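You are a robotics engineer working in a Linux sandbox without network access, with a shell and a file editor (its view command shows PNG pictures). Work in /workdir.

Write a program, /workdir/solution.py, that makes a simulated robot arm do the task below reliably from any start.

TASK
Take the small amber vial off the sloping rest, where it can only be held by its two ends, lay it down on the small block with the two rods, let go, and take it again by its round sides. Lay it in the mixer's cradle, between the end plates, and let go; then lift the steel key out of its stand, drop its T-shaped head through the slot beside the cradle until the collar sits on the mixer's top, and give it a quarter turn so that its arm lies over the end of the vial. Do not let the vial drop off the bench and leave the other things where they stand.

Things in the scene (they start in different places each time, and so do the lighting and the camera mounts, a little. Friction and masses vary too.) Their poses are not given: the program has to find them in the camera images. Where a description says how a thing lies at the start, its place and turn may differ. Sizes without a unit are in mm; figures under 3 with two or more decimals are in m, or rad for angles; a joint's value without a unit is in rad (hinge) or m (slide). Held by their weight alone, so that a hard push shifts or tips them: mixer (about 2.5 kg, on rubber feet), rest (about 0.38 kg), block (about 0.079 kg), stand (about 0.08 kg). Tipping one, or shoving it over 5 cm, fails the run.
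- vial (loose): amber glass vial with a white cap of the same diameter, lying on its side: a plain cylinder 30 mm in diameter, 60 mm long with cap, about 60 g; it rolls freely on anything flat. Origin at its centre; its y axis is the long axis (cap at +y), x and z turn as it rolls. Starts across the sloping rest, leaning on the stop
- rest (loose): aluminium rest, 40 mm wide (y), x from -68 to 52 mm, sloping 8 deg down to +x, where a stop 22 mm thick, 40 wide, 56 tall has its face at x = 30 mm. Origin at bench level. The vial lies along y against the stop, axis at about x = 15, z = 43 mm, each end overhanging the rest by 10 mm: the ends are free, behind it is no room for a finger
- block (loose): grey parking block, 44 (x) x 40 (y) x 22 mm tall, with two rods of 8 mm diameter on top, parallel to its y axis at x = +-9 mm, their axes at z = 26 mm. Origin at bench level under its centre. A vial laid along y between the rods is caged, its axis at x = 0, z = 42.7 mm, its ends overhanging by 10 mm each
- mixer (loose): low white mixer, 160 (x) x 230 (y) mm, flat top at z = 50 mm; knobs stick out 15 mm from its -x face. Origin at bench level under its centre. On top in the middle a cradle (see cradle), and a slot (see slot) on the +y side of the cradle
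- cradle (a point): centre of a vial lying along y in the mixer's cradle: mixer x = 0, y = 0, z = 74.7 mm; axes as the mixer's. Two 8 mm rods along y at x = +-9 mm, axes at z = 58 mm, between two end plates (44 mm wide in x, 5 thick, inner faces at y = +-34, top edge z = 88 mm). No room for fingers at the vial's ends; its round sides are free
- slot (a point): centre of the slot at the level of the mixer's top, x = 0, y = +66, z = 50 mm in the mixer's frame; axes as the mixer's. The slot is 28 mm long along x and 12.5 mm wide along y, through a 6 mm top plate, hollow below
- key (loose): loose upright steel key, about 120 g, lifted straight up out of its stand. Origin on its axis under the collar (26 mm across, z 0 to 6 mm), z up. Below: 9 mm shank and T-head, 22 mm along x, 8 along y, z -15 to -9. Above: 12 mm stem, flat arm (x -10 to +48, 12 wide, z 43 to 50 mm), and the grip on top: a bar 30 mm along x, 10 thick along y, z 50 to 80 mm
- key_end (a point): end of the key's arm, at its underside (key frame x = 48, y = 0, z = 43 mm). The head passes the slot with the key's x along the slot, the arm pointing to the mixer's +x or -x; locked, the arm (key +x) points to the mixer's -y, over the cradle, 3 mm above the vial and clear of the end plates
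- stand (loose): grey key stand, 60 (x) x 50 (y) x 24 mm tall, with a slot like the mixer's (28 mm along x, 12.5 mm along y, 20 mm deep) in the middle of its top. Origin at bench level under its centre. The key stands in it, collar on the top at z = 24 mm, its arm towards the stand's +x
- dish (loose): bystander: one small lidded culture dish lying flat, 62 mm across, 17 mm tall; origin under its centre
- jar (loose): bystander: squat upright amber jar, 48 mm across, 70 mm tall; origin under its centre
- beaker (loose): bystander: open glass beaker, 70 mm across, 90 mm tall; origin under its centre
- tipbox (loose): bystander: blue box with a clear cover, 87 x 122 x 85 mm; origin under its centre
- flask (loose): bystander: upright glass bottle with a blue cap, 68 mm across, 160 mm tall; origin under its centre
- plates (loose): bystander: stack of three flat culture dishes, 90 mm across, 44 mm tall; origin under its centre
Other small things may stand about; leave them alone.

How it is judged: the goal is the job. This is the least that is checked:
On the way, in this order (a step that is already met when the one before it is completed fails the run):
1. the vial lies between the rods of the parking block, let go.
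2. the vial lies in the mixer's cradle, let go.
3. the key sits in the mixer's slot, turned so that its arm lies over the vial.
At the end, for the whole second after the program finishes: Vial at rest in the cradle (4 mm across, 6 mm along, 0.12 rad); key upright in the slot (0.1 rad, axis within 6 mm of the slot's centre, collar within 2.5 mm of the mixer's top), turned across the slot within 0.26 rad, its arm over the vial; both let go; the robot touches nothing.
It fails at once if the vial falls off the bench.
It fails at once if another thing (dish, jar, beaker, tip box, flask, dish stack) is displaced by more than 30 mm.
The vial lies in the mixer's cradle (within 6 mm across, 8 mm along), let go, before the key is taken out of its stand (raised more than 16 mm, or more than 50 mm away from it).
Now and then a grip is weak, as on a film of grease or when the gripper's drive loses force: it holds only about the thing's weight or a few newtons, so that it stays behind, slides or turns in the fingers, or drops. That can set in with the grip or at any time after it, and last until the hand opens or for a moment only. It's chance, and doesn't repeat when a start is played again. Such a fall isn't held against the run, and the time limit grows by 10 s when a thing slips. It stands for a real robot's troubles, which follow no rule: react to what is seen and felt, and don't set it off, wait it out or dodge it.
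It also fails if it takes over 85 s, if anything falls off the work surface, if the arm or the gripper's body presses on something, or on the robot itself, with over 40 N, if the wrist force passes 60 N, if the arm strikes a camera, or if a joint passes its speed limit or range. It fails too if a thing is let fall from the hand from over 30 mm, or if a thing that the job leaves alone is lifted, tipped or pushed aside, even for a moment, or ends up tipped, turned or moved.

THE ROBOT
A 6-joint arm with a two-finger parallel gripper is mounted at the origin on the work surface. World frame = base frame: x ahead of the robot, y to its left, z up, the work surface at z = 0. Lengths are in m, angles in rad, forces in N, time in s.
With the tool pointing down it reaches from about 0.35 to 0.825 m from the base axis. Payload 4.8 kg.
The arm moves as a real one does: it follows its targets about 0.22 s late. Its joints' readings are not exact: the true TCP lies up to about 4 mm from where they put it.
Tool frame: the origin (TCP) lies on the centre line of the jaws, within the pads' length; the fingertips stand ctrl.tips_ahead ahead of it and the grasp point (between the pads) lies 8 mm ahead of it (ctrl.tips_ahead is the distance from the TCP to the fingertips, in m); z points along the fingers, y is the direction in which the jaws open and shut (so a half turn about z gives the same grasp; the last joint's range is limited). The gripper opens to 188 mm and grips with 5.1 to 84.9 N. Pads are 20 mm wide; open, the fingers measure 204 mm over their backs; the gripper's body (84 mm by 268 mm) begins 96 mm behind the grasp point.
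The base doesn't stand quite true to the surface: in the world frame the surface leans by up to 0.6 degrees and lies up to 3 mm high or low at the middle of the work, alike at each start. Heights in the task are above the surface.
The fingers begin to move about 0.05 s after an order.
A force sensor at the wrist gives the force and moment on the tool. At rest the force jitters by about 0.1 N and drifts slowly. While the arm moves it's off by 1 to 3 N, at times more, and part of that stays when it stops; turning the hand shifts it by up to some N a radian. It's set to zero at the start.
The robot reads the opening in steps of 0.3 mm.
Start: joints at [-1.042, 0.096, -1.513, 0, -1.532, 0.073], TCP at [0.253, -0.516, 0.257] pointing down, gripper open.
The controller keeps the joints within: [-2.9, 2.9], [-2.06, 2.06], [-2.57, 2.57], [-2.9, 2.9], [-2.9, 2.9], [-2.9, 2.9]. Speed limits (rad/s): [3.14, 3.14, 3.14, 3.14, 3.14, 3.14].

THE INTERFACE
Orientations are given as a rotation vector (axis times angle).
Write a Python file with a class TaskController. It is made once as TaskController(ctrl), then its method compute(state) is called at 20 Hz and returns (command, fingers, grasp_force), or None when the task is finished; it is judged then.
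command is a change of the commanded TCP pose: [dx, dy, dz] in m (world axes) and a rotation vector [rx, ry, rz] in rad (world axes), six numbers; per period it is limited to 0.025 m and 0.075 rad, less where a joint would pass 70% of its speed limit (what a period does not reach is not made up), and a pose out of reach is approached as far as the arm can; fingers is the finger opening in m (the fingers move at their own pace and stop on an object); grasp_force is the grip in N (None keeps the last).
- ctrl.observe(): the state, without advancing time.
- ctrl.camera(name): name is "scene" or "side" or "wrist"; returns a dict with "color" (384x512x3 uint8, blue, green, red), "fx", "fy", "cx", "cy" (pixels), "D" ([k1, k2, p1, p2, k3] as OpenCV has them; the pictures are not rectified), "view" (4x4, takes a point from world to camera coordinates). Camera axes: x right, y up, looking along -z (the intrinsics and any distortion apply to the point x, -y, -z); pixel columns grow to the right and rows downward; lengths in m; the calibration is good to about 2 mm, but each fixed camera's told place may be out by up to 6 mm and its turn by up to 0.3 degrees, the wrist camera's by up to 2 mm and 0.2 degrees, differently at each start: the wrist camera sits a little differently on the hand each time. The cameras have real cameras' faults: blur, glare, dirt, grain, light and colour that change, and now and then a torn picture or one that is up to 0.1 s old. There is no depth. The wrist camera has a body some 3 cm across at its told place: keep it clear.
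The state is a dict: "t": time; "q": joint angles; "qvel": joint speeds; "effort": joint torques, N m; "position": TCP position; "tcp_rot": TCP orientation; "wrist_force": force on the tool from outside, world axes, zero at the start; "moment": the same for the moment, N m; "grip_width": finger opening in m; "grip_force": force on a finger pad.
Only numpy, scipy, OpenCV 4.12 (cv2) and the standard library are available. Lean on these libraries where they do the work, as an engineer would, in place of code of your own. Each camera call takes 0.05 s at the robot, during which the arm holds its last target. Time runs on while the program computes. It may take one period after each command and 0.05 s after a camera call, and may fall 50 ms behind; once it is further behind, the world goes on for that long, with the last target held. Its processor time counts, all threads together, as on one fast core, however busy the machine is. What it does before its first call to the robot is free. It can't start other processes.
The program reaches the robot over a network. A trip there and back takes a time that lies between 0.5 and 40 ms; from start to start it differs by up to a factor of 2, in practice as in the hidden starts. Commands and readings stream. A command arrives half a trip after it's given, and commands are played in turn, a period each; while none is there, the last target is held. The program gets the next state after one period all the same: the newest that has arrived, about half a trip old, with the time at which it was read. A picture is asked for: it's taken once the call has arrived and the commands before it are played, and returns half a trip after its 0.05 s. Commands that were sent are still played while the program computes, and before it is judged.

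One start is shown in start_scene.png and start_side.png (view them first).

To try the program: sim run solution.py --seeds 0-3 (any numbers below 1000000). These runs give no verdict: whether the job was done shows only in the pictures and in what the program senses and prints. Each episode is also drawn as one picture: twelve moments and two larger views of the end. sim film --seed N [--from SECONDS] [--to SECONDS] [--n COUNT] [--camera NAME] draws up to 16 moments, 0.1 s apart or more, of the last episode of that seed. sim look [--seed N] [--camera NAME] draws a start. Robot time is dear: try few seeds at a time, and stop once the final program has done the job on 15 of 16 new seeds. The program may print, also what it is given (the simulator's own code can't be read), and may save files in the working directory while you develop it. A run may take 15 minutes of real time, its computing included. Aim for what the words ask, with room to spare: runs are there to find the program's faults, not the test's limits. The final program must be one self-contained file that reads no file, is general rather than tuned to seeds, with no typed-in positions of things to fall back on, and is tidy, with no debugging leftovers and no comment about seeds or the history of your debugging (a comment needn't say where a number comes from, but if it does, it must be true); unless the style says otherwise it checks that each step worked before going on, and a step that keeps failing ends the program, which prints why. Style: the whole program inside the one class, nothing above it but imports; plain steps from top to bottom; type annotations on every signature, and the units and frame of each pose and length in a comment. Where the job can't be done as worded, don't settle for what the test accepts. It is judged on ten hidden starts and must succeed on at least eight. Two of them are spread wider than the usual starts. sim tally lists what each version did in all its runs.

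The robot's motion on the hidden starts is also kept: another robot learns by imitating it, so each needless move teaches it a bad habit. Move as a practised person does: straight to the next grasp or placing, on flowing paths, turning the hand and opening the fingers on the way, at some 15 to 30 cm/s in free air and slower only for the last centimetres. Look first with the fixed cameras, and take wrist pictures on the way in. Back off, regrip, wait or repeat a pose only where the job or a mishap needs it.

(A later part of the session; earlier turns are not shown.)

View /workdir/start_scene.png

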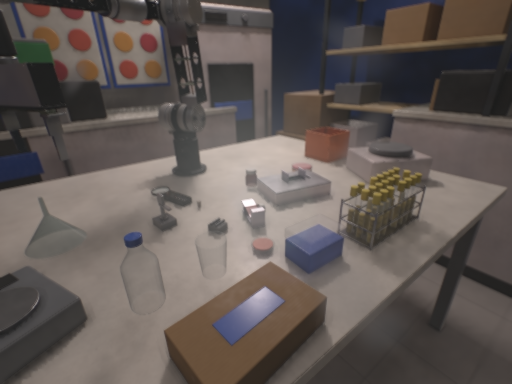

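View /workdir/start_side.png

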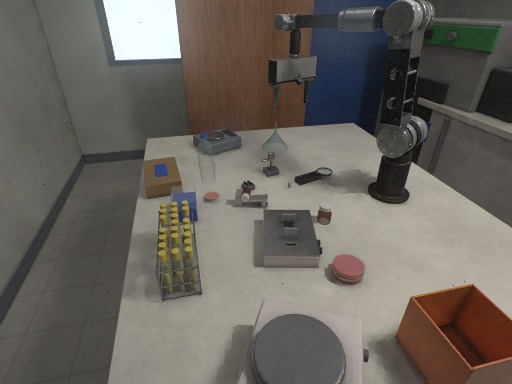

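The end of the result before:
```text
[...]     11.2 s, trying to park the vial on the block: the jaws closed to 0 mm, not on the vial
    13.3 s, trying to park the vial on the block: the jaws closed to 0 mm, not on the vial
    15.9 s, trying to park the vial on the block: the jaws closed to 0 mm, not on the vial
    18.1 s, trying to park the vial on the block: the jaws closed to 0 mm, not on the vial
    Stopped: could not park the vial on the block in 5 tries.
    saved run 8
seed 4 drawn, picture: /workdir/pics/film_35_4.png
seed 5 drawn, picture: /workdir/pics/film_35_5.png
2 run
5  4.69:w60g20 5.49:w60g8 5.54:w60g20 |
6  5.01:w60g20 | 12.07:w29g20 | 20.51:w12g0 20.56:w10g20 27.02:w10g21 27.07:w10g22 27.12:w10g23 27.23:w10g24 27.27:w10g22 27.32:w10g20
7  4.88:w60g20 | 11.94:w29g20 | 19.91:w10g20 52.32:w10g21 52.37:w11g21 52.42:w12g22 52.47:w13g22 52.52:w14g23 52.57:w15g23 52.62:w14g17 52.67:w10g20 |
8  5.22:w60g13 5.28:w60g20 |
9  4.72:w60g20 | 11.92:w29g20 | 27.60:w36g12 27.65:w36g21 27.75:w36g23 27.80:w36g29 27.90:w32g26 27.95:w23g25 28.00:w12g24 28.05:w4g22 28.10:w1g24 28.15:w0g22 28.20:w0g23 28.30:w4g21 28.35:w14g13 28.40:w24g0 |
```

```bash
cd /workdir; python3 dev/an.py 5; cp pics/a.png pics/b.png; python3 dev/an.py 7; python3 dev/an.py 5 6.5 8.9
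```

View /workdir/pics/b.png

View /workdir/pics/a.png

```text
2 3.22 rest  q 0.40 [ 542.8 -115.8   -1.1] [24.1  0.   0. ] moved [-0.2 -0.8 -1.1] hand [ 537.8 -124.9  199.6]
2 3.22 vial  q 0.64 [ 556.2 -110.    41.6] [24.4  0.   0. ] moved [-0.3 -0.3 -0.3] hand [ 537.8 -124.9  199.6]
3 3.83 rest  q 0.37 [ 543.1 -116.7   -1.8] [24.2  0.   0. ] moved [ 0.3 -0.8 -0.7] hand [ 559.  -108.1  138.2]
3 3.83 vial  q 0.54 [ 556.5 -110.7   41.1] [24.9  0.   0. ] moved [-0.3 -0.2 -0.1] hand [ 559.  -108.1  138.2]
4 6.09 vial (held) q 0.65 [ 0.7  0.4 -0.4] [-0.  0.  0.] moved [ 0.9  0.3 -0. ] hand [ 477.9 -144.2  149.6]
4 6.09 vial (held) q 0.66 [ -2.6   0.1 -11.7] [-0.  0.  0.] moved [ 2.  -0.3  6.6] hand [ 477.9 -144.2  149.6]
4 6.09 block  q 0.47 [ 405.3 -167.4   -0.1] [-29.   0.   0.] moved [-1.2  0.6 -0.1] hand [ 477.9 -144.2  149.6]
5 6.71 vial (held) q 0.58 [ 0.8  0.2 -0.4] [-0.  0.  0.] moved [ 0.  -0.2 -0.1] hand [ 403.1 -171.2  135.2]
5 6.71 vial (held) q 0.67 [-1.   0.1 -5.8] [-0.  0.  0.] moved [ 2.3 -1.5  6.6] hand [ 403.1 -171.2  135.2]
5 6.71 block  q 0.50 [ 414.1 -172.1   -0.1] [151.7   0.    0. ] moved [-0.2  1.4  0. ] hand [ 403.1 -171.2  135.2]
6 7.17 vial (held) q 0.65 [-1.1  0.1 -5.7] [-0.  0.  0.] moved [-0.1  0.1  0.1] hand [ 413.4 -172.9  123.5]
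6 7.17 vial (held) q 0.58 [-1.7  0.1 -7. ] [-0.  0.  0.] moved [ 3.4 -1.9 10.7] hand [ 413.4 -172.9  123.5]
6 7.17 block  q 0.35 [ 416.9 -174.1   -0.1] [147.7   0.    0. ] moved [-0.2  0.9 -0. ] hand [ 413.4 -172.9  123.5]
7 8.53 vial  q 0.25 [ 421.1 -170.2   40.5] [-25.8   0.    0. ] moved [ 0.8 -1.8  0.3] hand [ 418.2 -175.4   46. ]
8 9.75 vial  q 0.45 [ 416.7 -167.6   40.5] [-28.3   0.    0. ] moved [ 2.3 -2.2  0.3] hand [ 417.2 -174.9  141.2]
9 11.96 vial  q 0.46 [ 410.7 -163.1   40.6] [-28.1   0.    0. ] moved [0.  1.4 0.1] hand [ 416.5 -167.6   90.4]
10 14.12 vial  q 0.50 [ 417.8 -166.7   40.9] [-27.8   0.    0. ] moved [ 1.1 -0.5  0.3] hand [ 410.6 -163.4   90.3]
11 16.29 vial  q 0.45 [ 417.8 -166.8   40.9] [-28.1   0.    0. ] moved [ 0.  -0.1  0. ] hand [ 417.5 -166.9   90.9]
2 3.40 rest  q 0.58 [ 665.3 -122.6   -0.4] [-7.3  0.   0. ] moved [-2.2  2.4 -0.4] hand [ 671.2 -135.2  201. ]
2 3.40 vial  q 0.63 [ 679.7 -124.5   42.3] [-7.6  0.   0. ] moved [-0.5 -0.  -0.3] hand [ 671.2 -135.2  201. ]
3 4.01 rest  q 0.65 [ 665.1 -122.9   -1.1] [-7.  0.  0.] moved [-0.2 -0.3 -0.7] hand [ 681.5 -123.3  139. ]
3 4.01 vial  q 0.65 [ 679.7 -124.6   42. ] [-7.2  0.   0. ] moved [-0.2  0.1  0.1] hand [ 681.5 -123.3  139. ]
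4 6.17 vial (held) q 0.49 [ 0.   0.8 -0.3] [-0.  0.  0.] moved [ 0.5  0.7 -0. ] hand [ 636.9 -194.5  148.2]
4 6.17 vial (held) q 0.56 [-2.5  0.6 -7.2] [-0.  0.  0.] moved [ 2.2 -0.6  8. ] hand [ 636.9 -194.5  148.2]
4 6.17 block  q 0.16 [ 574.7 -289.2   -0. ] [64.3  0.   0. ] moved [-0.3  1.8 -0. ] hand [ 636.9 -194.5  148.2]
5 6.68 vial (held) q 0.43 [-2.7  0.6 -7.2] [-0.  0.  0.] moved [-0.2  0.1  0. ] hand [ 582.8 -272.9  136.8]
5 6.68 vial (held) q 0.59 [-0.4  0.6 -1.3] [-0.  0.  0.] moved [ 0.6 -0.2  2.9] hand [ 582.8 -272.9  136.8]
5 6.68 block  q 0.48 [ 572.6 -276.    -0.1] [161.6   0.    0. ] moved [-2.4 -0.  -0.1] hand [ 582.8 -272.9  136.8]
6 7.15 vial (held) q 0.56 [-0.4  0.6 -1.3] [-0.  0.  0.] moved [ 0. -0.  0.] hand [ 572.8 -272.9  123.6]
6 7.15 vial (held) q 0.53 [-1.   0.6 -2.9] [-0.  0.  0.] moved [ 2.3 -0.8  7.4] hand [ 572.8 -272.9  123.6]
6 7.15 block  q 0.52 [ 572.7 -275.7   -0.3] [160.4   0.    0. ] moved [ 0.1  0.4 -0.2] hand [ 572.8 -272.9  123.6]
7 8.67 vial  q 0.71 [ 572.7 -276.    41.2] [-20.5   0.    0. ] moved [-0.1  0.1  0.6] hand [ 573.5 -277.1   41.5]
8 11.07 vial  q 0.77 [ 573.3 -280.3   41.4] [-20.   0.   0.] moved [ 0.5 -1.3  0.2] hand [ 573.2 -276.8   87.6]
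9 15.09 vial (held) q 0.43 [-0.2  0.8 -0.6] [-90.    0.1  -0. ] moved [-0.9 -0.1  0.1] hand [576.5 244.8 146.3]
9 15.09 vial (held) q 0.71 [1.7 1.3 3.5] [-90.    0.1   1.6] moved [-0.2  1.7  7.2] hand [576.5 244.8 146.3]
9 15.09 mixer  q 0.54 [568.6 259.5   0.1] [-11.9   0.1  -0.1] moved [-0.4  3.5  0.1] hand [576.5 244.8 146.3]
10 15.71 vial (held) q 0.71 [1.8 1.2 3.5] [-90.    0.1   1.6] moved [ 0.1  0.1 -0. ] hand [568.8 257.1 131. ]
10 15.71 vial (held) q 0.72 [1.5 1.1 2.3] [-90.    0.1   2.1] moved [0.2 0.1 1.7] hand [568.8 257.1 131. ]
10 15.71 mixer  q 0.45 [568.4 258.1   0.1] [168.2   0.    0.1] moved [-0.2 -1.4 -0.1] hand [568.8 257.1 131. ]
11 16.82 vial  q 0.63 [568.4 257.9  75.1] [-11.6   0.    0. ] moved [-0.  -0.7 -1.1] hand [570.1 256.4  71.5]
12 18.38 stand  q 0.53 [482.5  -4.3  -1.6] [8.4 0.  0. ] moved [-3.  -2.3 -1.6] hand [521.   60.3 148.9]
13 18.99 stand  q 0.53 [481.4  -3.6  -2.3] [7.7 0.  0. ] moved [-1.1  0.7 -0.8] hand [485.2  -5.7 138.8]
14 23.66 key (held) q 0.47 [ -4.8   0.7 -64.4] [-0.  0. -0.] moved [ 0.2 -0.8  0. ] hand [547.9 186.3 193.1]
14 23.66 key (held) q 0.27 [ 21.9   0.6 -70.1] [ -0.  -13.9  -0. ] moved [-0.7  0.2 -0.1] hand [547.9 186.3 193.1]
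14 23.66 mixer  q 0.58 [571.3 259.1  -0.4] [-11.4   0.1  -0. ] moved [-0.1  1.  -0.5] hand [547.9 186.3 193.1]
15 27.43 key (held) q 0.28 [ -7.8   1.7 -64.4] [-0.  0. -0.] moved [-2.8  1.6  0. ] hand [588.  323.9 160.1]
15 27.43 key (held) q 0.16 [ 15.    2.3 -80.5] [ -0.  -12.2  -0. ] moved [0.3 0.6 1.5] hand [588.  323.9 160.1]
15 27.43 mixer  q 0.43 [568.3 261.5  -0.6] [168.1   0.    0.3] moved [-0.  -0.6 -0.1] hand [588.  323.9 160.1]
16 31.18 key (held) q 0.19 [ -6.6   1.5 -64.4] [-0.  0. -0.] moved [-1.2  0.4 -0. ] hand [548.2 200.8 160.2]
16 31.18 key (held) q 0.21 [-14.7   0.9 -80. ] [-0.  -4.4 -0. ] moved [-0.5  0.7 -0.2] hand [548.2 200.8 160.2]
16 31.18 mixer  q 0.58 [572.  259.5  -1.2] [-11.6   0.   -0.1] moved [ 0.7  1.  -0.6] hand [548.2 200.8 160.2]
17 34.95 key (held) q 0.27 [ -4.7   1.4 -64.4] [-0.  0. -0.] moved [ 1.8 -0.5 -0. ] hand [591.6 317.9 160.8]
17 34.95 key (held) q 0.24 [  5.6   1.  -71.6] [ -0.  -19.3  -0. ] moved [ 0.  -0.4  0.2] hand [591.6 317.9 160.8]
17 34.95 mixer  q 0.48 [568.6 261.4  -0.6] [168.1   0.1   0.4] moved [-0.5 -1.   0.6] hand [591.6 317.9 160.8]
18 38.72 key (held) q 0.17 [ -6.6   0.5 -64.4] [-0.  0. -0.] moved [2.  0.5 0. ] hand [550.7 201.5 160.2]
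18 38.72 key (held) q 0.14 [  6.7   0.9 -82.1] [-0. -5. -0.] moved [-1.  -0.2  0.5] hand [550.7 201.5 160.2]
18 38.72 mixer  q 0.54 [572.  259.5  -1.2] [-11.6   0.   -0.1] moved [ 0.4  1.  -0.5] hand [550.7 201.5 160.2]
19 42.48 key (held) q 0.26 [ -5.6   1.4 -64.4] [-0.  0. -0.] moved [ 1.1  0.7 -0. ] hand [592.6 319.4 160.6]
19 42.48 key (held) q 0.24 [  4.4   1.6 -71.4] [ -0.  -18.4  -0. ] moved [-1.   0.4  0.4] hand [592.6 319.4 160.6]
19 42.48 mixer  q 0.46 [568.4 261.4  -0.7] [168.2   0.1   0.4] moved [-0.6 -1.   0.5] hand [592.6 319.4 160.6]
20 46.24 key (held) q 0.18 [ -6.2   0.3 -64.4] [-0.  0. -0.] moved [0.8 1.  0. ] hand [549.7 201.4 160.2]
20 46.24 key (held) q 0.32 [-26.3   0.3 -70.6] [-0.  10.6 -0. ] moved [-1.6  0.3  0.2] hand [549.7 201.4 160.2]
20 46.24 mixer  q 0.58 [572.  259.6  -1.2] [-11.6   0.1  -0.1] moved [ 0.5  1.2 -0.6] hand [549.7 201.4 160.2]
21 50.00 key (held) q 0.55 [-29.6   0.9 -70. ] [-0.  10.6 -0. ] moved [-3.2  1.3  0. ] hand [598.5 318.5 160.5]
21 50.00 key (held) q 0.20 [  8.3   0.5 -90.6] [ -0.  -10.1  -0. ] moved [-0.3 -0.4 -0.3] hand [598.5 318.5 160.5]
21 50.00 mixer  q 0.43 [567.6 257.7   0. ] [-11.9  -0.1  -0.1] moved [-1.3  4.1  1.3] hand [598.5 318.5 160.5]
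22 53.87 key  q 0.07 [649.6 305.2  59.5] [-100.3   -0.7    1.5] moved [ 2.8 -1.1  0.2] hand [656.2 355.5 122.7]
22 53.87 mixer  q 0.49 [572.  262.8  -0.5] [-11.9  -0.   -0.1] moved [ 1.3 -0.9 -0.5] hand [656.2 355.5 122.7]
22 53.87 vial  q 0.64 [572.9 267.1  75.2] [-12.   0.   0.] moved [-1.5  0.2  0.1] hand [656.2 355.5 122.7]
6.51 [ 404.5 -167.4  132.8] -0.506 [-0.7 -3.4 11.1] 0.025 [ 3.  -0.4] F [-4.8 -0.7 -2.3] M [-2.  19.1  1.2] w 59.8 g 20.0 vial cpu 0
6.56 [ 404.5 -167.4  130.7] -0.506 [-2.1 -3.7 11.1] 0.007 [ 3.  -0.4] F [-4.1 -1.2 -2.3] M [-1.2 17.6  1.6] w 59.8 g 20.0 vial cpu 0
6.61 [ 404.5 -167.4  128.8] -0.506 [-2.1 -3.6 10.6] -0.003 [ 1.7 -0.2] F [-2.5  0.3 -2.7] M [4.2 5.9 1.7] w 59.8 g 20.0 vial cpu 0
6.66 [ 404.5 -167.4  127.2] -0.506 [-1.9 -3.7 10.1] -0.008 [-0.3  0.6] F [-2.6 -0.2 -2.2] M [ 0.2 12.3  1.1] w 59.8 g 20.0 vial cpu 0
6.71 [ 405.5 -167.9  126. ] -0.505 [-2.4 -3.3  9.5] -0.011 [-2.5  1.2] F [-2.7  0.1 -2. ] M [4.4 7.8 1. ] w 59.8 g 20.0 vial cpu 47
6.82 [ 408.1 -169.2  125.3] -0.502 [-4.5 -1.5  5.6] -0.013 [-2.9  1.3] F [-2.6 -0.3 -2.7] M [ 0.9 10.2  1. ] w 59.8 g 20.0 vial cpu 0
6.87 [ 411.4 -170.8  125. ] -0.498 [-7.6  0.5  4.1] -0.016 [-1.9  1. ] F [-3.3  0.2 -2.2] M [ 4.7 13.1  1.4] w 59.8 g 20.0 vial cpu 0
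6.92 [ 414.  -172.1  125. ] -0.495 [-9.1  1.8  2.4] -0.016 [-1.1  0.9] F [-3.1 -0.3 -0.4] M [1.9 6.5 2.3] w 59.8 g 20.0 vial cpu 0
6.97 [ 415.  -172.6  125. ] -0.493 [-9.7  2.4 -0.6] -0.013 [ 3.4 -0.8] F [-3.2  0.  -3.6] M [ 5.3 10.1  2.5] w 59.8 g 20.0 vial cpu 0
7.02 [ 415.  -172.6  125. ] -0.493 [-7.7  1.7 -1.9] -0.009 [ 5.8 -1.4] F [-3.6 -0.1 -3.1] M [ 1.9 16.6  1.1] w 59.8 g 20.0 vial cpu 0
7.07 [ 415.  -172.6  125. ] -0.493 [-4.2  0.5 -1.7] -0.005 [ 3.2 -0.5] F [-2.9 -0.3 -2. ] M [1.  8.9 3.5] w 59.8 g 20.0 vial cpu 0
7.12 [ 415.  -172.6  125. ] -0.493 [-0.2 -0.7 -1.4] -0.003 [-3.4  1.6] F [-2.8 -0.  -2. ] M [-0.3 10.   1.5] w 59.8 g 20.0 vial cpu 0
7.17 [ 415.2 -172.7  123.6] -0.498 [ 0.9 -1.   0.7] 0.003 [-5.   2.1] F [-2.7 -0.3 -1.6] M [-1.6  8.2  2.1] w 59.8 g 20.0 vial cpu 36
7.28 [ 415.7 -173.1  119.4] -0.511 [ 0.8 -0.7  5.3] 0.017 [-4.6  1.9] F [-2.6 -0.2 -2.1] M [ 0.5 10.7  1.9] w 59.8 g 20.0 vial cpu 0
7.33 [ 416.4 -173.7  112.8] -0.529 [ 0.   0.1 11.9] 0.035 [-4.1  1.7] F [-2.7  0.  -2. ] M [2.6 6.9 1.9] w 59.8 g 20.0 vial cpu 0
7.38 [ 417.1 -174.3  104.3] -0.546 [-0.8  0.7 19.5] 0.047 [-2.4  1.3] F [-2.8 -0.4 -1.3] M [ 1.4 11.   0.1] w 59.8 g 20.0 vial cpu 0
7.43 [ 417.6 -174.7   94.7] -0.559 [-1.4  1.1 27.1] 0.049 [0.6 0.3] F [-2.9  0.3 -0.3] M [ 3.3 11.6  1.9] w 59.8 g 20.0 vial cpu 0
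7.48 [ 417.8 -174.8   84.6] -0.564 [-0.7  1.  32.1] 0.039 [1.  0.3] F [-2.7  0.1 -0.3] M [-1.6  8.8  2.2] w 59.8 g 20.0 vial cpu 1
7.53 [ 417.8 -174.8   74.9] -0.564 [ 1.1  0.4 33.6] 0.025 [-1.4  0.9] F [-2.4  0.2 -1.8] M [0.7 6.1 1.6] w 59.8 g 20.0 vial cpu 0
7.58 [ 417.8 -174.8   66.5] -0.564 [ 2.6  0.  32.7] 0.014 [-3.4  1.5] F [-1.7 -0.2 -2.1] M [1.5 6.  1.1] w 59.8 g 20.0 vial cpu 0
7.63 [ 417.8 -174.8   59.9] -0.564 [ 3.8 -0.4 29.5] 0.008 [-5.5  2.2] F [-2.6 -0.3 -2.4] M [-0.1  6.5  2.5] w 59.8 g 20.0 vial cpu 0
7.68 [ 417.8 -174.8   54.7] -0.564 [ 4.1 -0.5 25. ] 0.005 [-5.8  2.2] F [-3.  -0.1 -2.3] M [2.  5.9 1.8] w 59.8 g 20.0 vial cpu 0
7.73 [ 417.8 -174.8   52.3] -0.564 [ 3.8 -0.4 18.7] 0.004 [-4.8  1.9] F [-2.7  0.4 -2.9] M [1.  7.9 0.2] w 59.8 g 20.0 vial cpu 0
7.78 [ 417.8 -174.8   51.3] -0.564 [ 3.5 -0.3 12.6] 0.003 [-4.3  1.8] F [-2.   0.3 -3.5] M [1.5 8.2 1.6] w 59.8 g 20.0 vial cpu 0
7.83 [ 417.8 -174.8   50.3] -0.564 [ 3.  -0.1  8. ] 0.003 [-3.4  1.4] F [-2.4  0.1 -3.3] M [1.1 9.  1.6] w 59.8 g 20.0 vial cpu 0
7.88 [ 417.8 -174.8   49.3] -0.564 [2.3 0.  5.5] 0.003 [-2.2  1.1] F [-2.7 -0.2 -2.9] M [ 3.9 10.6  1.5] w 59.8 g 20.0 vial cpu 0
7.93 [ 417.8 -174.8   48.3] -0.564 [2.1 0.1 4.6] 0.003 [-2.   1.1] F [-2.4  0.4 -2.5] M [ 3.4 10.   2.3] w 59.8 g 20.0 vial cpu 0
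7.98 [ 417.8 -174.8   47.3] -0.564 [2.  0.1 4.4] 0.003 [-2.3  1.2] F [-2.5 -0.4 -2.4] M [0.2 7.8 1.8] w 59.8 g 20.0 vial cpu 0
8.03 [ 417.8 -174.8   46.3] -0.564 [1.8 0.2 4.3] 0.003 [-2.1  1.2] F [-2.6 -0.3 -2.3] M [1.6 7.6 0.9] w 59.8 g 20.0 vial cpu 0
8.08 [ 417.8 -174.8   45.3] -0.564 [1.6 0.3 4.2] 0.003 [-1.8  1. ] F [-2.3  0.  -2.1] M [2.7 7.7 3. ] w 59.8 g 20.0 vial cpu 0
8.13 [ 417.8 -174.8   45.3] -0.564 [1.3 0.2 3.1] 0.002 [-1.5  1. ] F [-2.4 -0.3 -2.5] M [0.  7.5 0.3] w 59.8 g 20.0 vial cpu 0
8.18 [ 417.8 -174.8   45.3] -0.564 [1.1 0.1 2.1] 0.002 [-1.2  0.8] F [-2.4 -0.1 -2.2] M [2.3 8.1 1.2] w 59.8 g 20.0 vial cpu 0
8.23 [ 417.8 -174.8   45.3] -0.564 [ 0.7 -0.   1.1] 0.002 [-0.5  0.7] F [-2.4 -0.1 -2.3] M [ 1.2 10.2  1.7] w 59.8 g 20.0 vial cpu 0
8.28 [ 417.8 -174.8   46. ] -0.564 [ 0.5 -0.1  0. ] 0.001 [-0.3  0.5] F [-2.6 -0.1 -2.4] M [0.7 9.8 3.3] w 59.8 g 20.0 vial cpu 0
8.33 [ 417.8 -174.8   46. ] -0.564 [ 0.5 -0.2 -0.1] 0.001 [-0.4  0.6] F [-2.4 -0.6 -2.2] M [0.5 9.1 2.7] w 59.8 g 20.0 None cpu 0
8.38 [ 417.8 -174.8   46. ] -0.564 [ 0.4 -0.3 -0.1] 0.001 [-0.3  0.6] F [-2.7  0.1 -2.1] M [2.9 9.2 2.2] w 59.8 g 20.0 None cpu 0
8.43 [ 417.8 -174.8   46. ] -0.564 [ 0.4 -0.4 -0. ] 0.001 [-0.5  0.6] F [-2.5 -0.4 -1.3] M [0.6 7.2 1.2] w 63.8 g 0.0 None cpu 0
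8.48 [ 417.8 -174.8   46. ] -0.564 [ 0.4 -0.5 -0.1] 0.000 [-0.4  0.6] F [-2.4 -0.2 -1.4] M [0.2 7.8 1.6] w 71.5 g 0.0 None cpu 0
8.53 [ 417.8 -174.8   46.6] -0.564 [ 0.3 -0.5 -0.6] 0.000 [-0.4  0.6] F [-2.6  0.1 -1.4] M [1.5 7.6 2.1] w 74.5 g 0.0 None cpu 10
8.65 [ 417.8 -174.8   48.2] -0.564 [ 0.4 -0.4 -2.3] -0.000 [-0.6  0.1] F [-2.4 -0.3 -1.7] M [1.5 8.1 0.2] w 75.8 g 0.0 None cpu 0
8.70 [ 417.8 -174.8   50.9] -0.564 [ 0.4 -0.4 -5. ] -0.000 [-0.7  0.1] F [-2.3 -0.2 -1.5] M [-0.5  8.9  1. ] w 76.2 g 0.0 None cpu 1
8.75 [ 417.8 -174.8   54.5] -0.564 [ 0.  -0.3 -8.5] -0.000 [ 0.4 -0.3] F [-2.  -0.1 -1.6] M [0.8 4.1 0.7] w 76.2 g 0.0 None cpu 0
8.80 [ 417.8 -174.8   60.3] -0.564 [ -1.3   0.2 -14.3] -0.000 [ 3.9 -1.4] F [-1.6 -0.2 -2.3] M [0.9 1.9 2.2] w 76.2 g 0.0 None cpu 7
8.85 [ 417.8 -174.8   69.4] -0.564 [ -3.    0.7 -22.3] -0.000 [ 7.7 -2.7] F [-3.   0.1 -3.3] M [0.7 9.9 1.9] w 76.2 g 0.0 None cpu 0
8.90 [ 417.8 -174.8   81. ] -0.564 [ -4.    1.  -30.6] -0.000 [10.4 -3.4] F [-3.  -0.4 -3.5] M [1.3 9.8 2.4] w 76.2 g 0.0 None cpu 0
```

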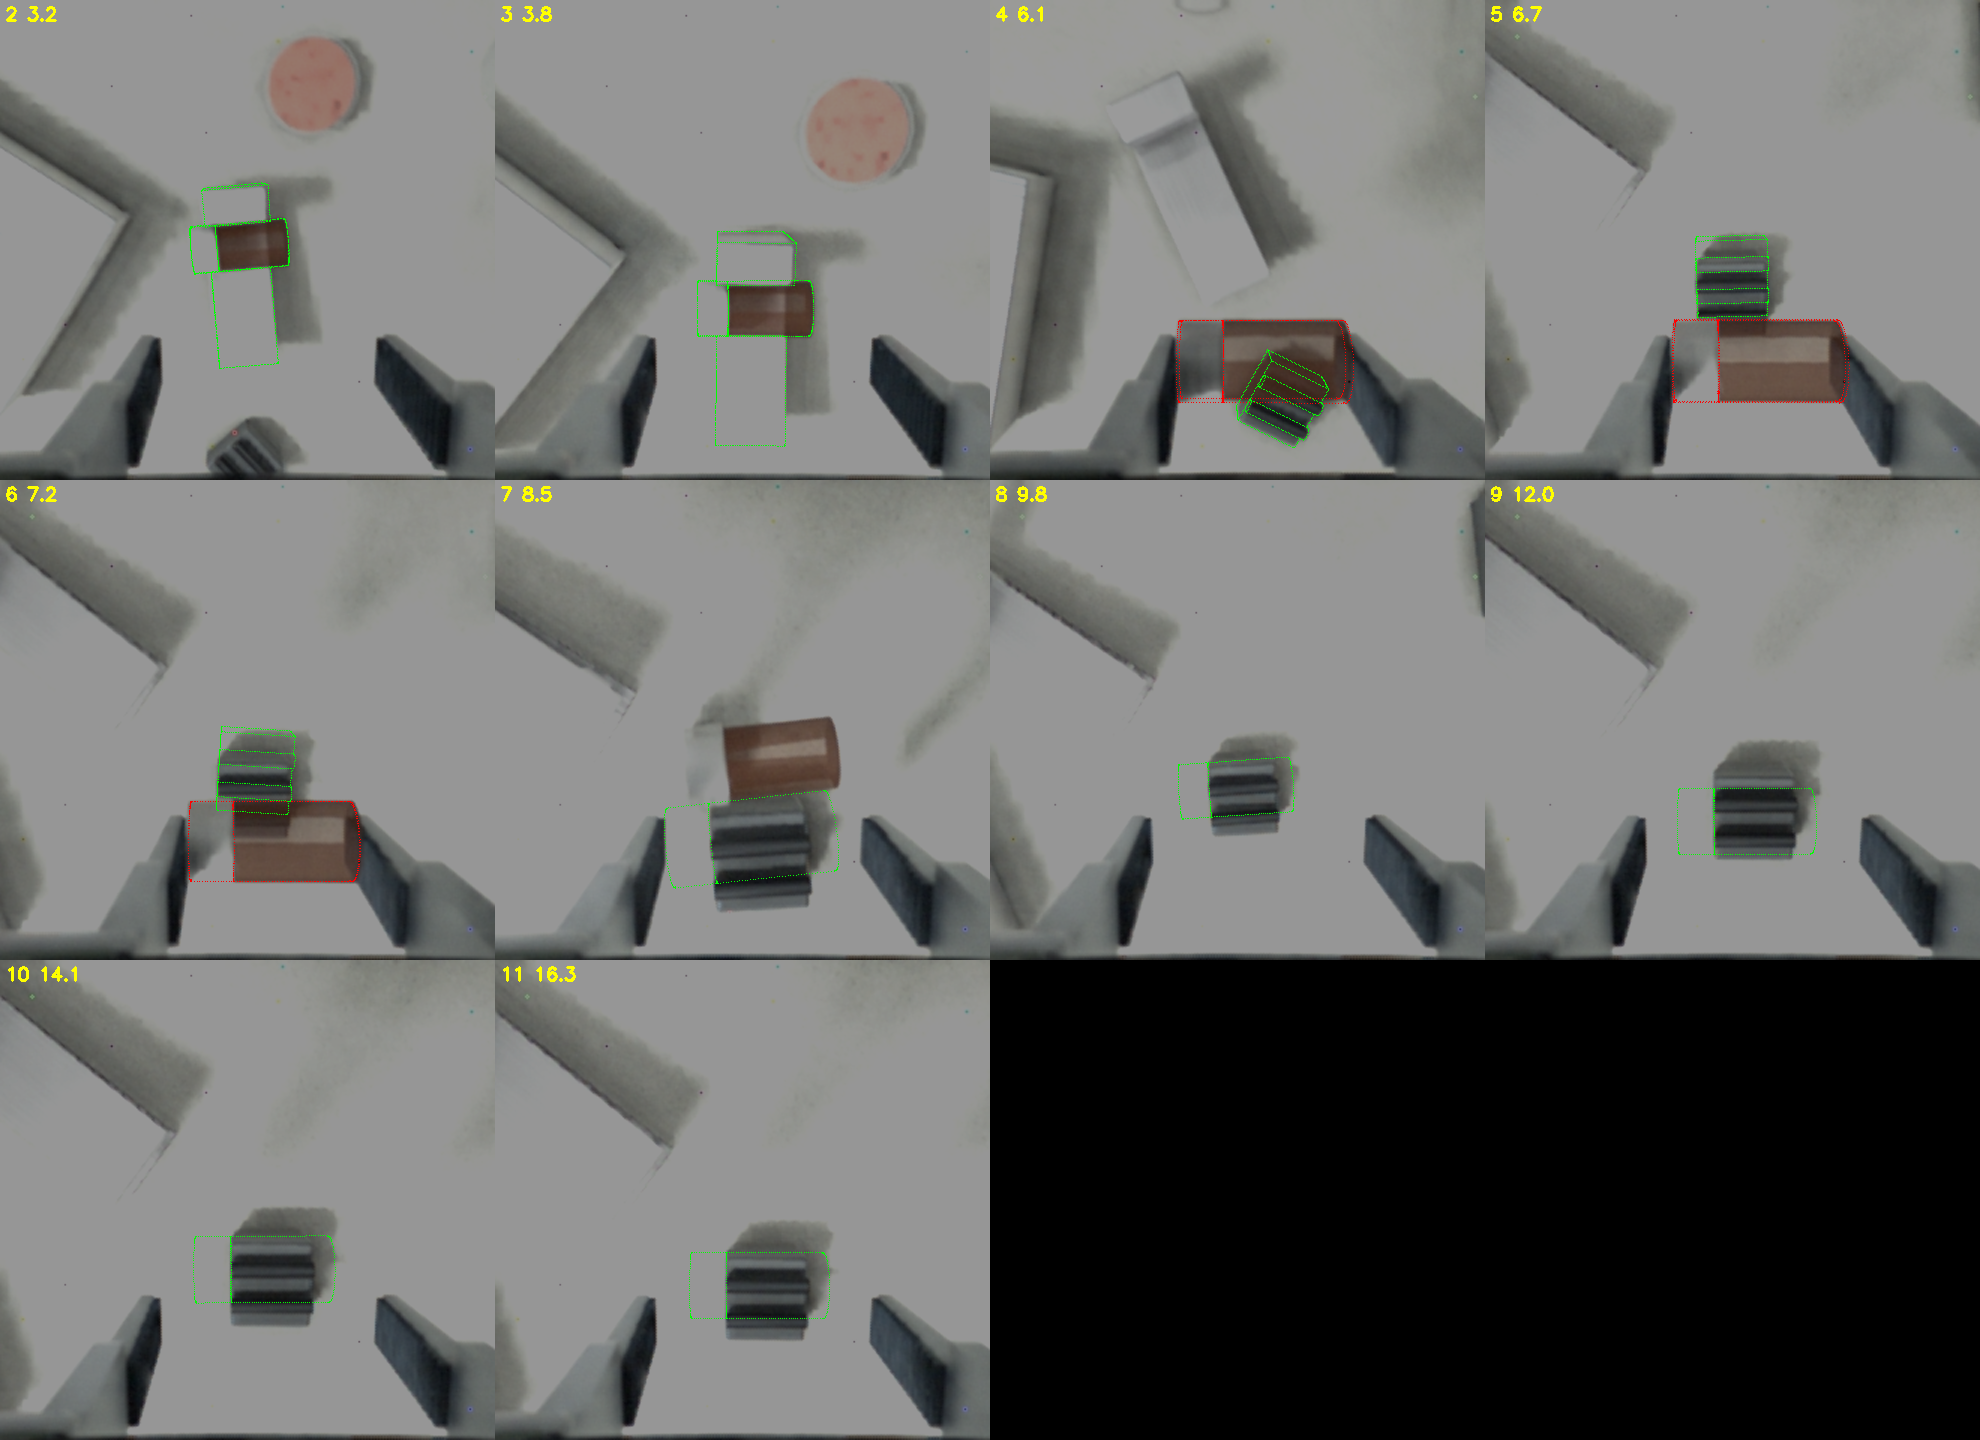

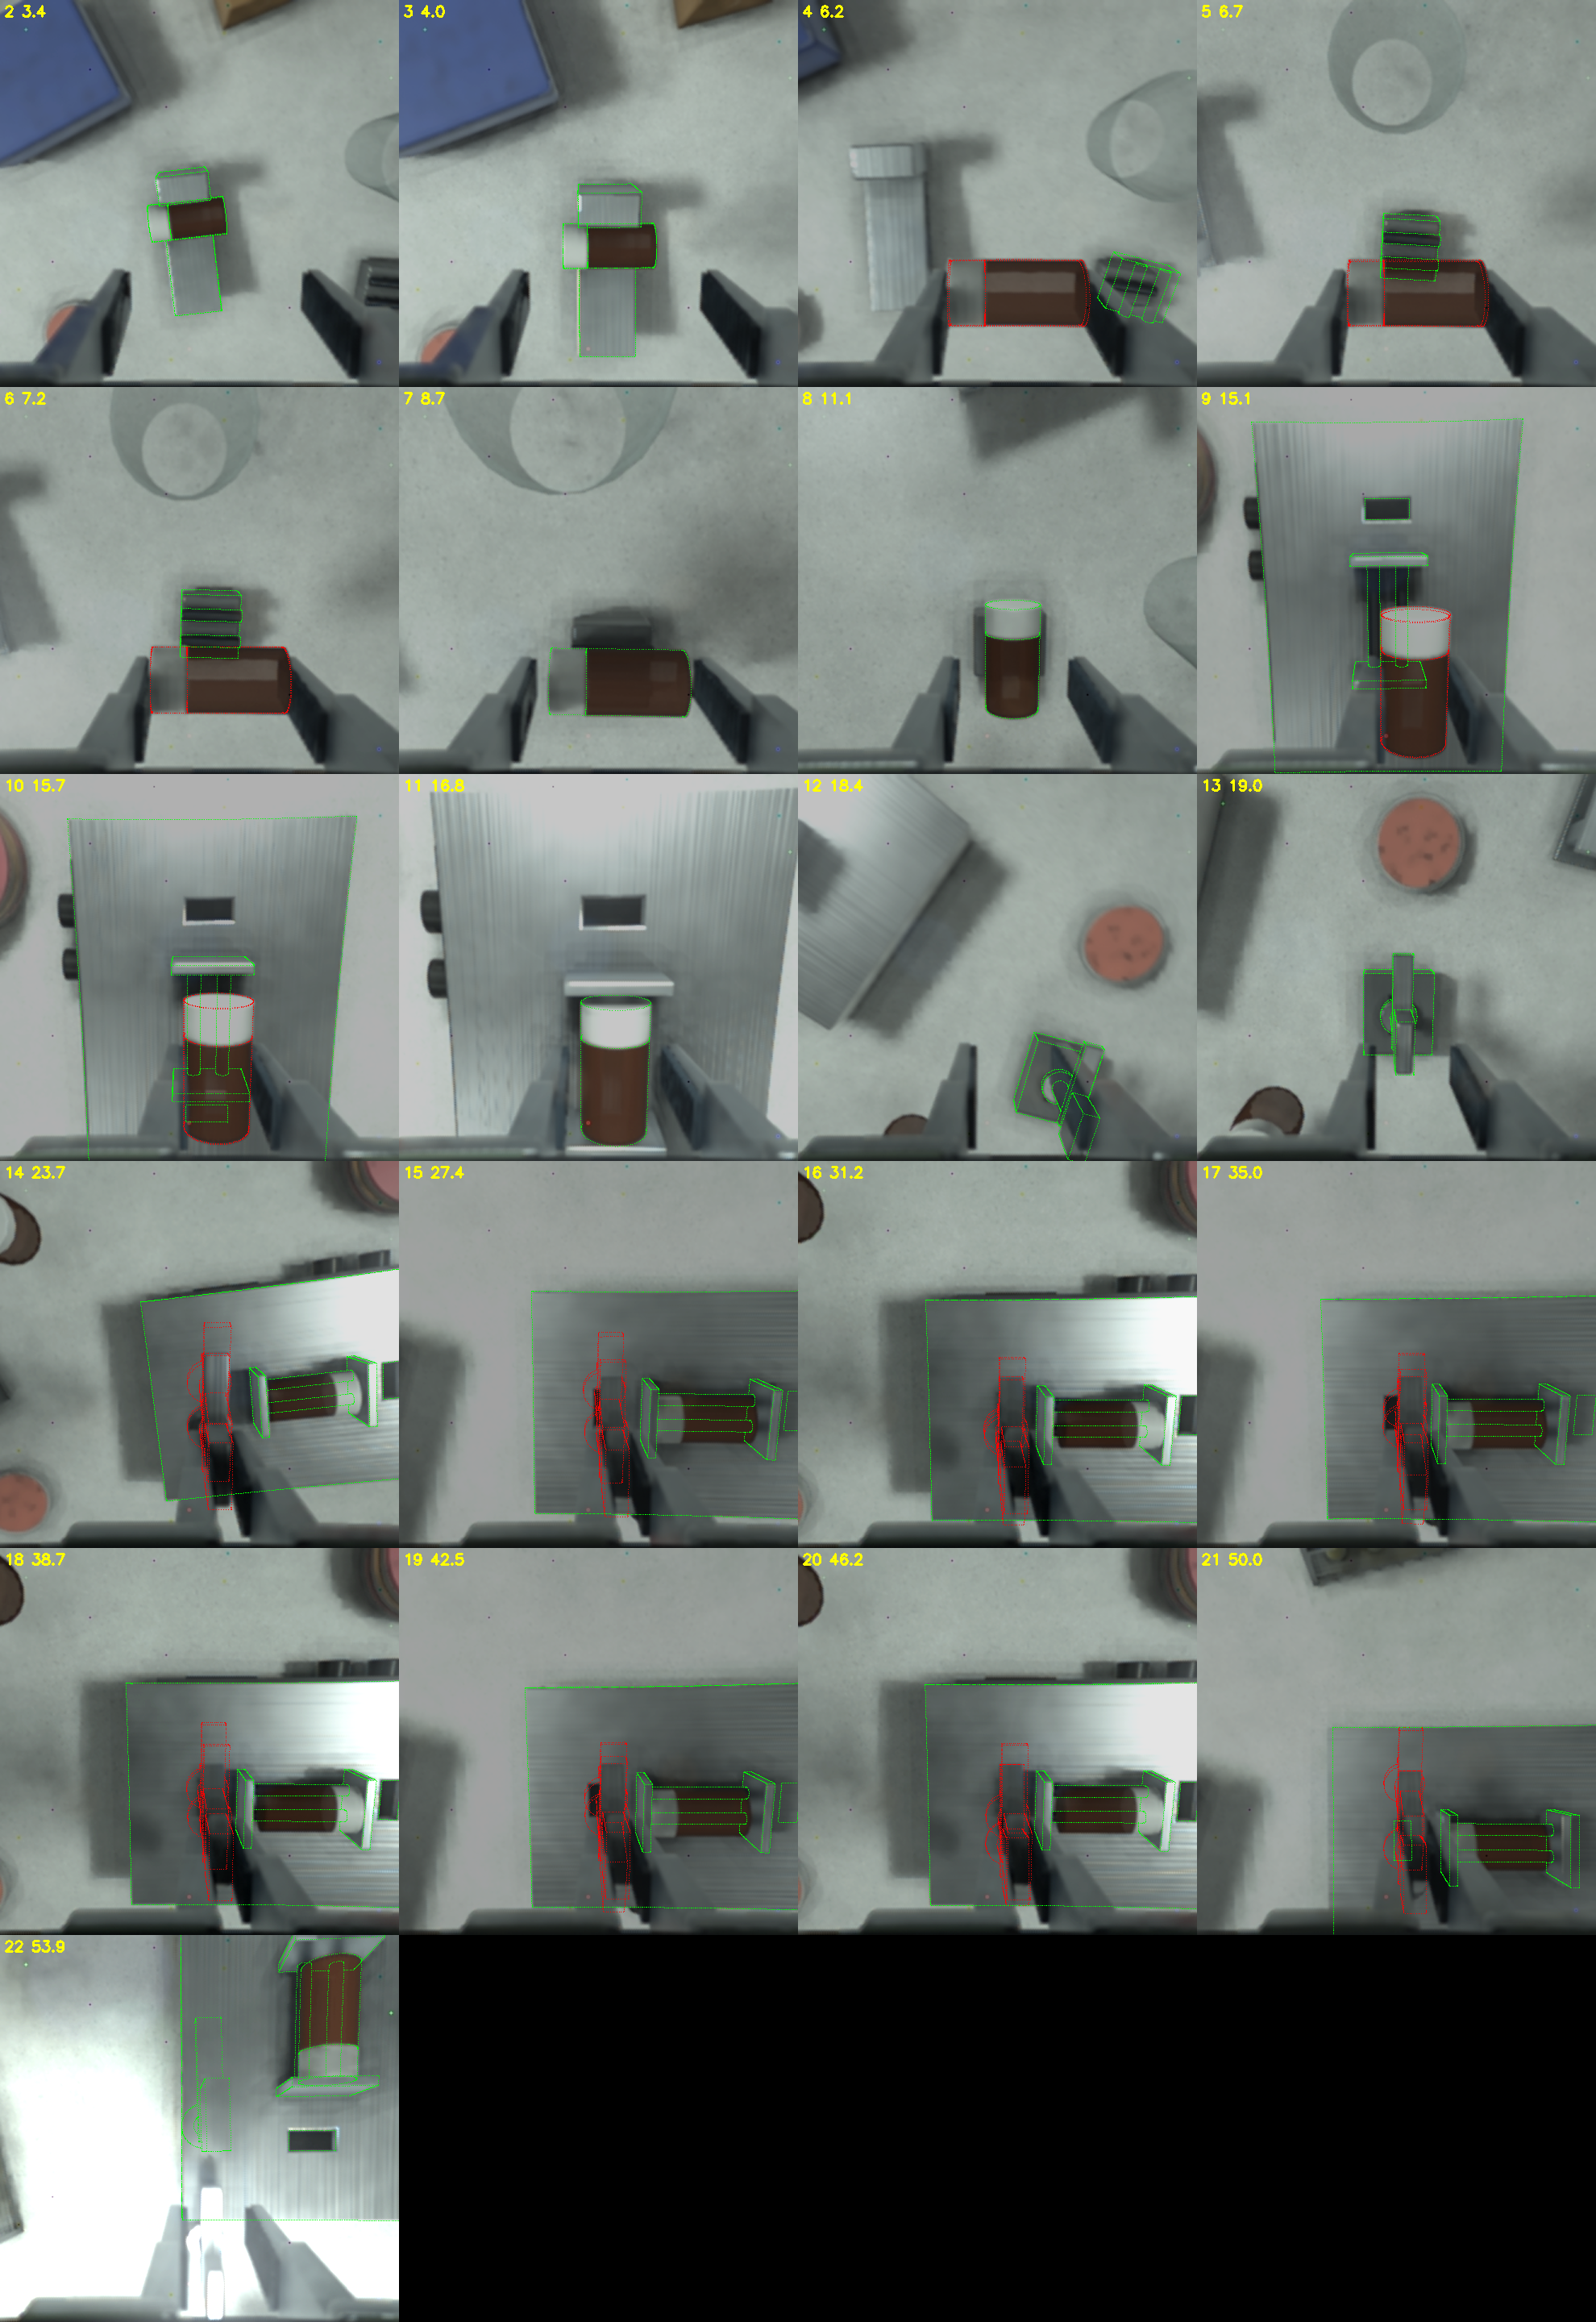

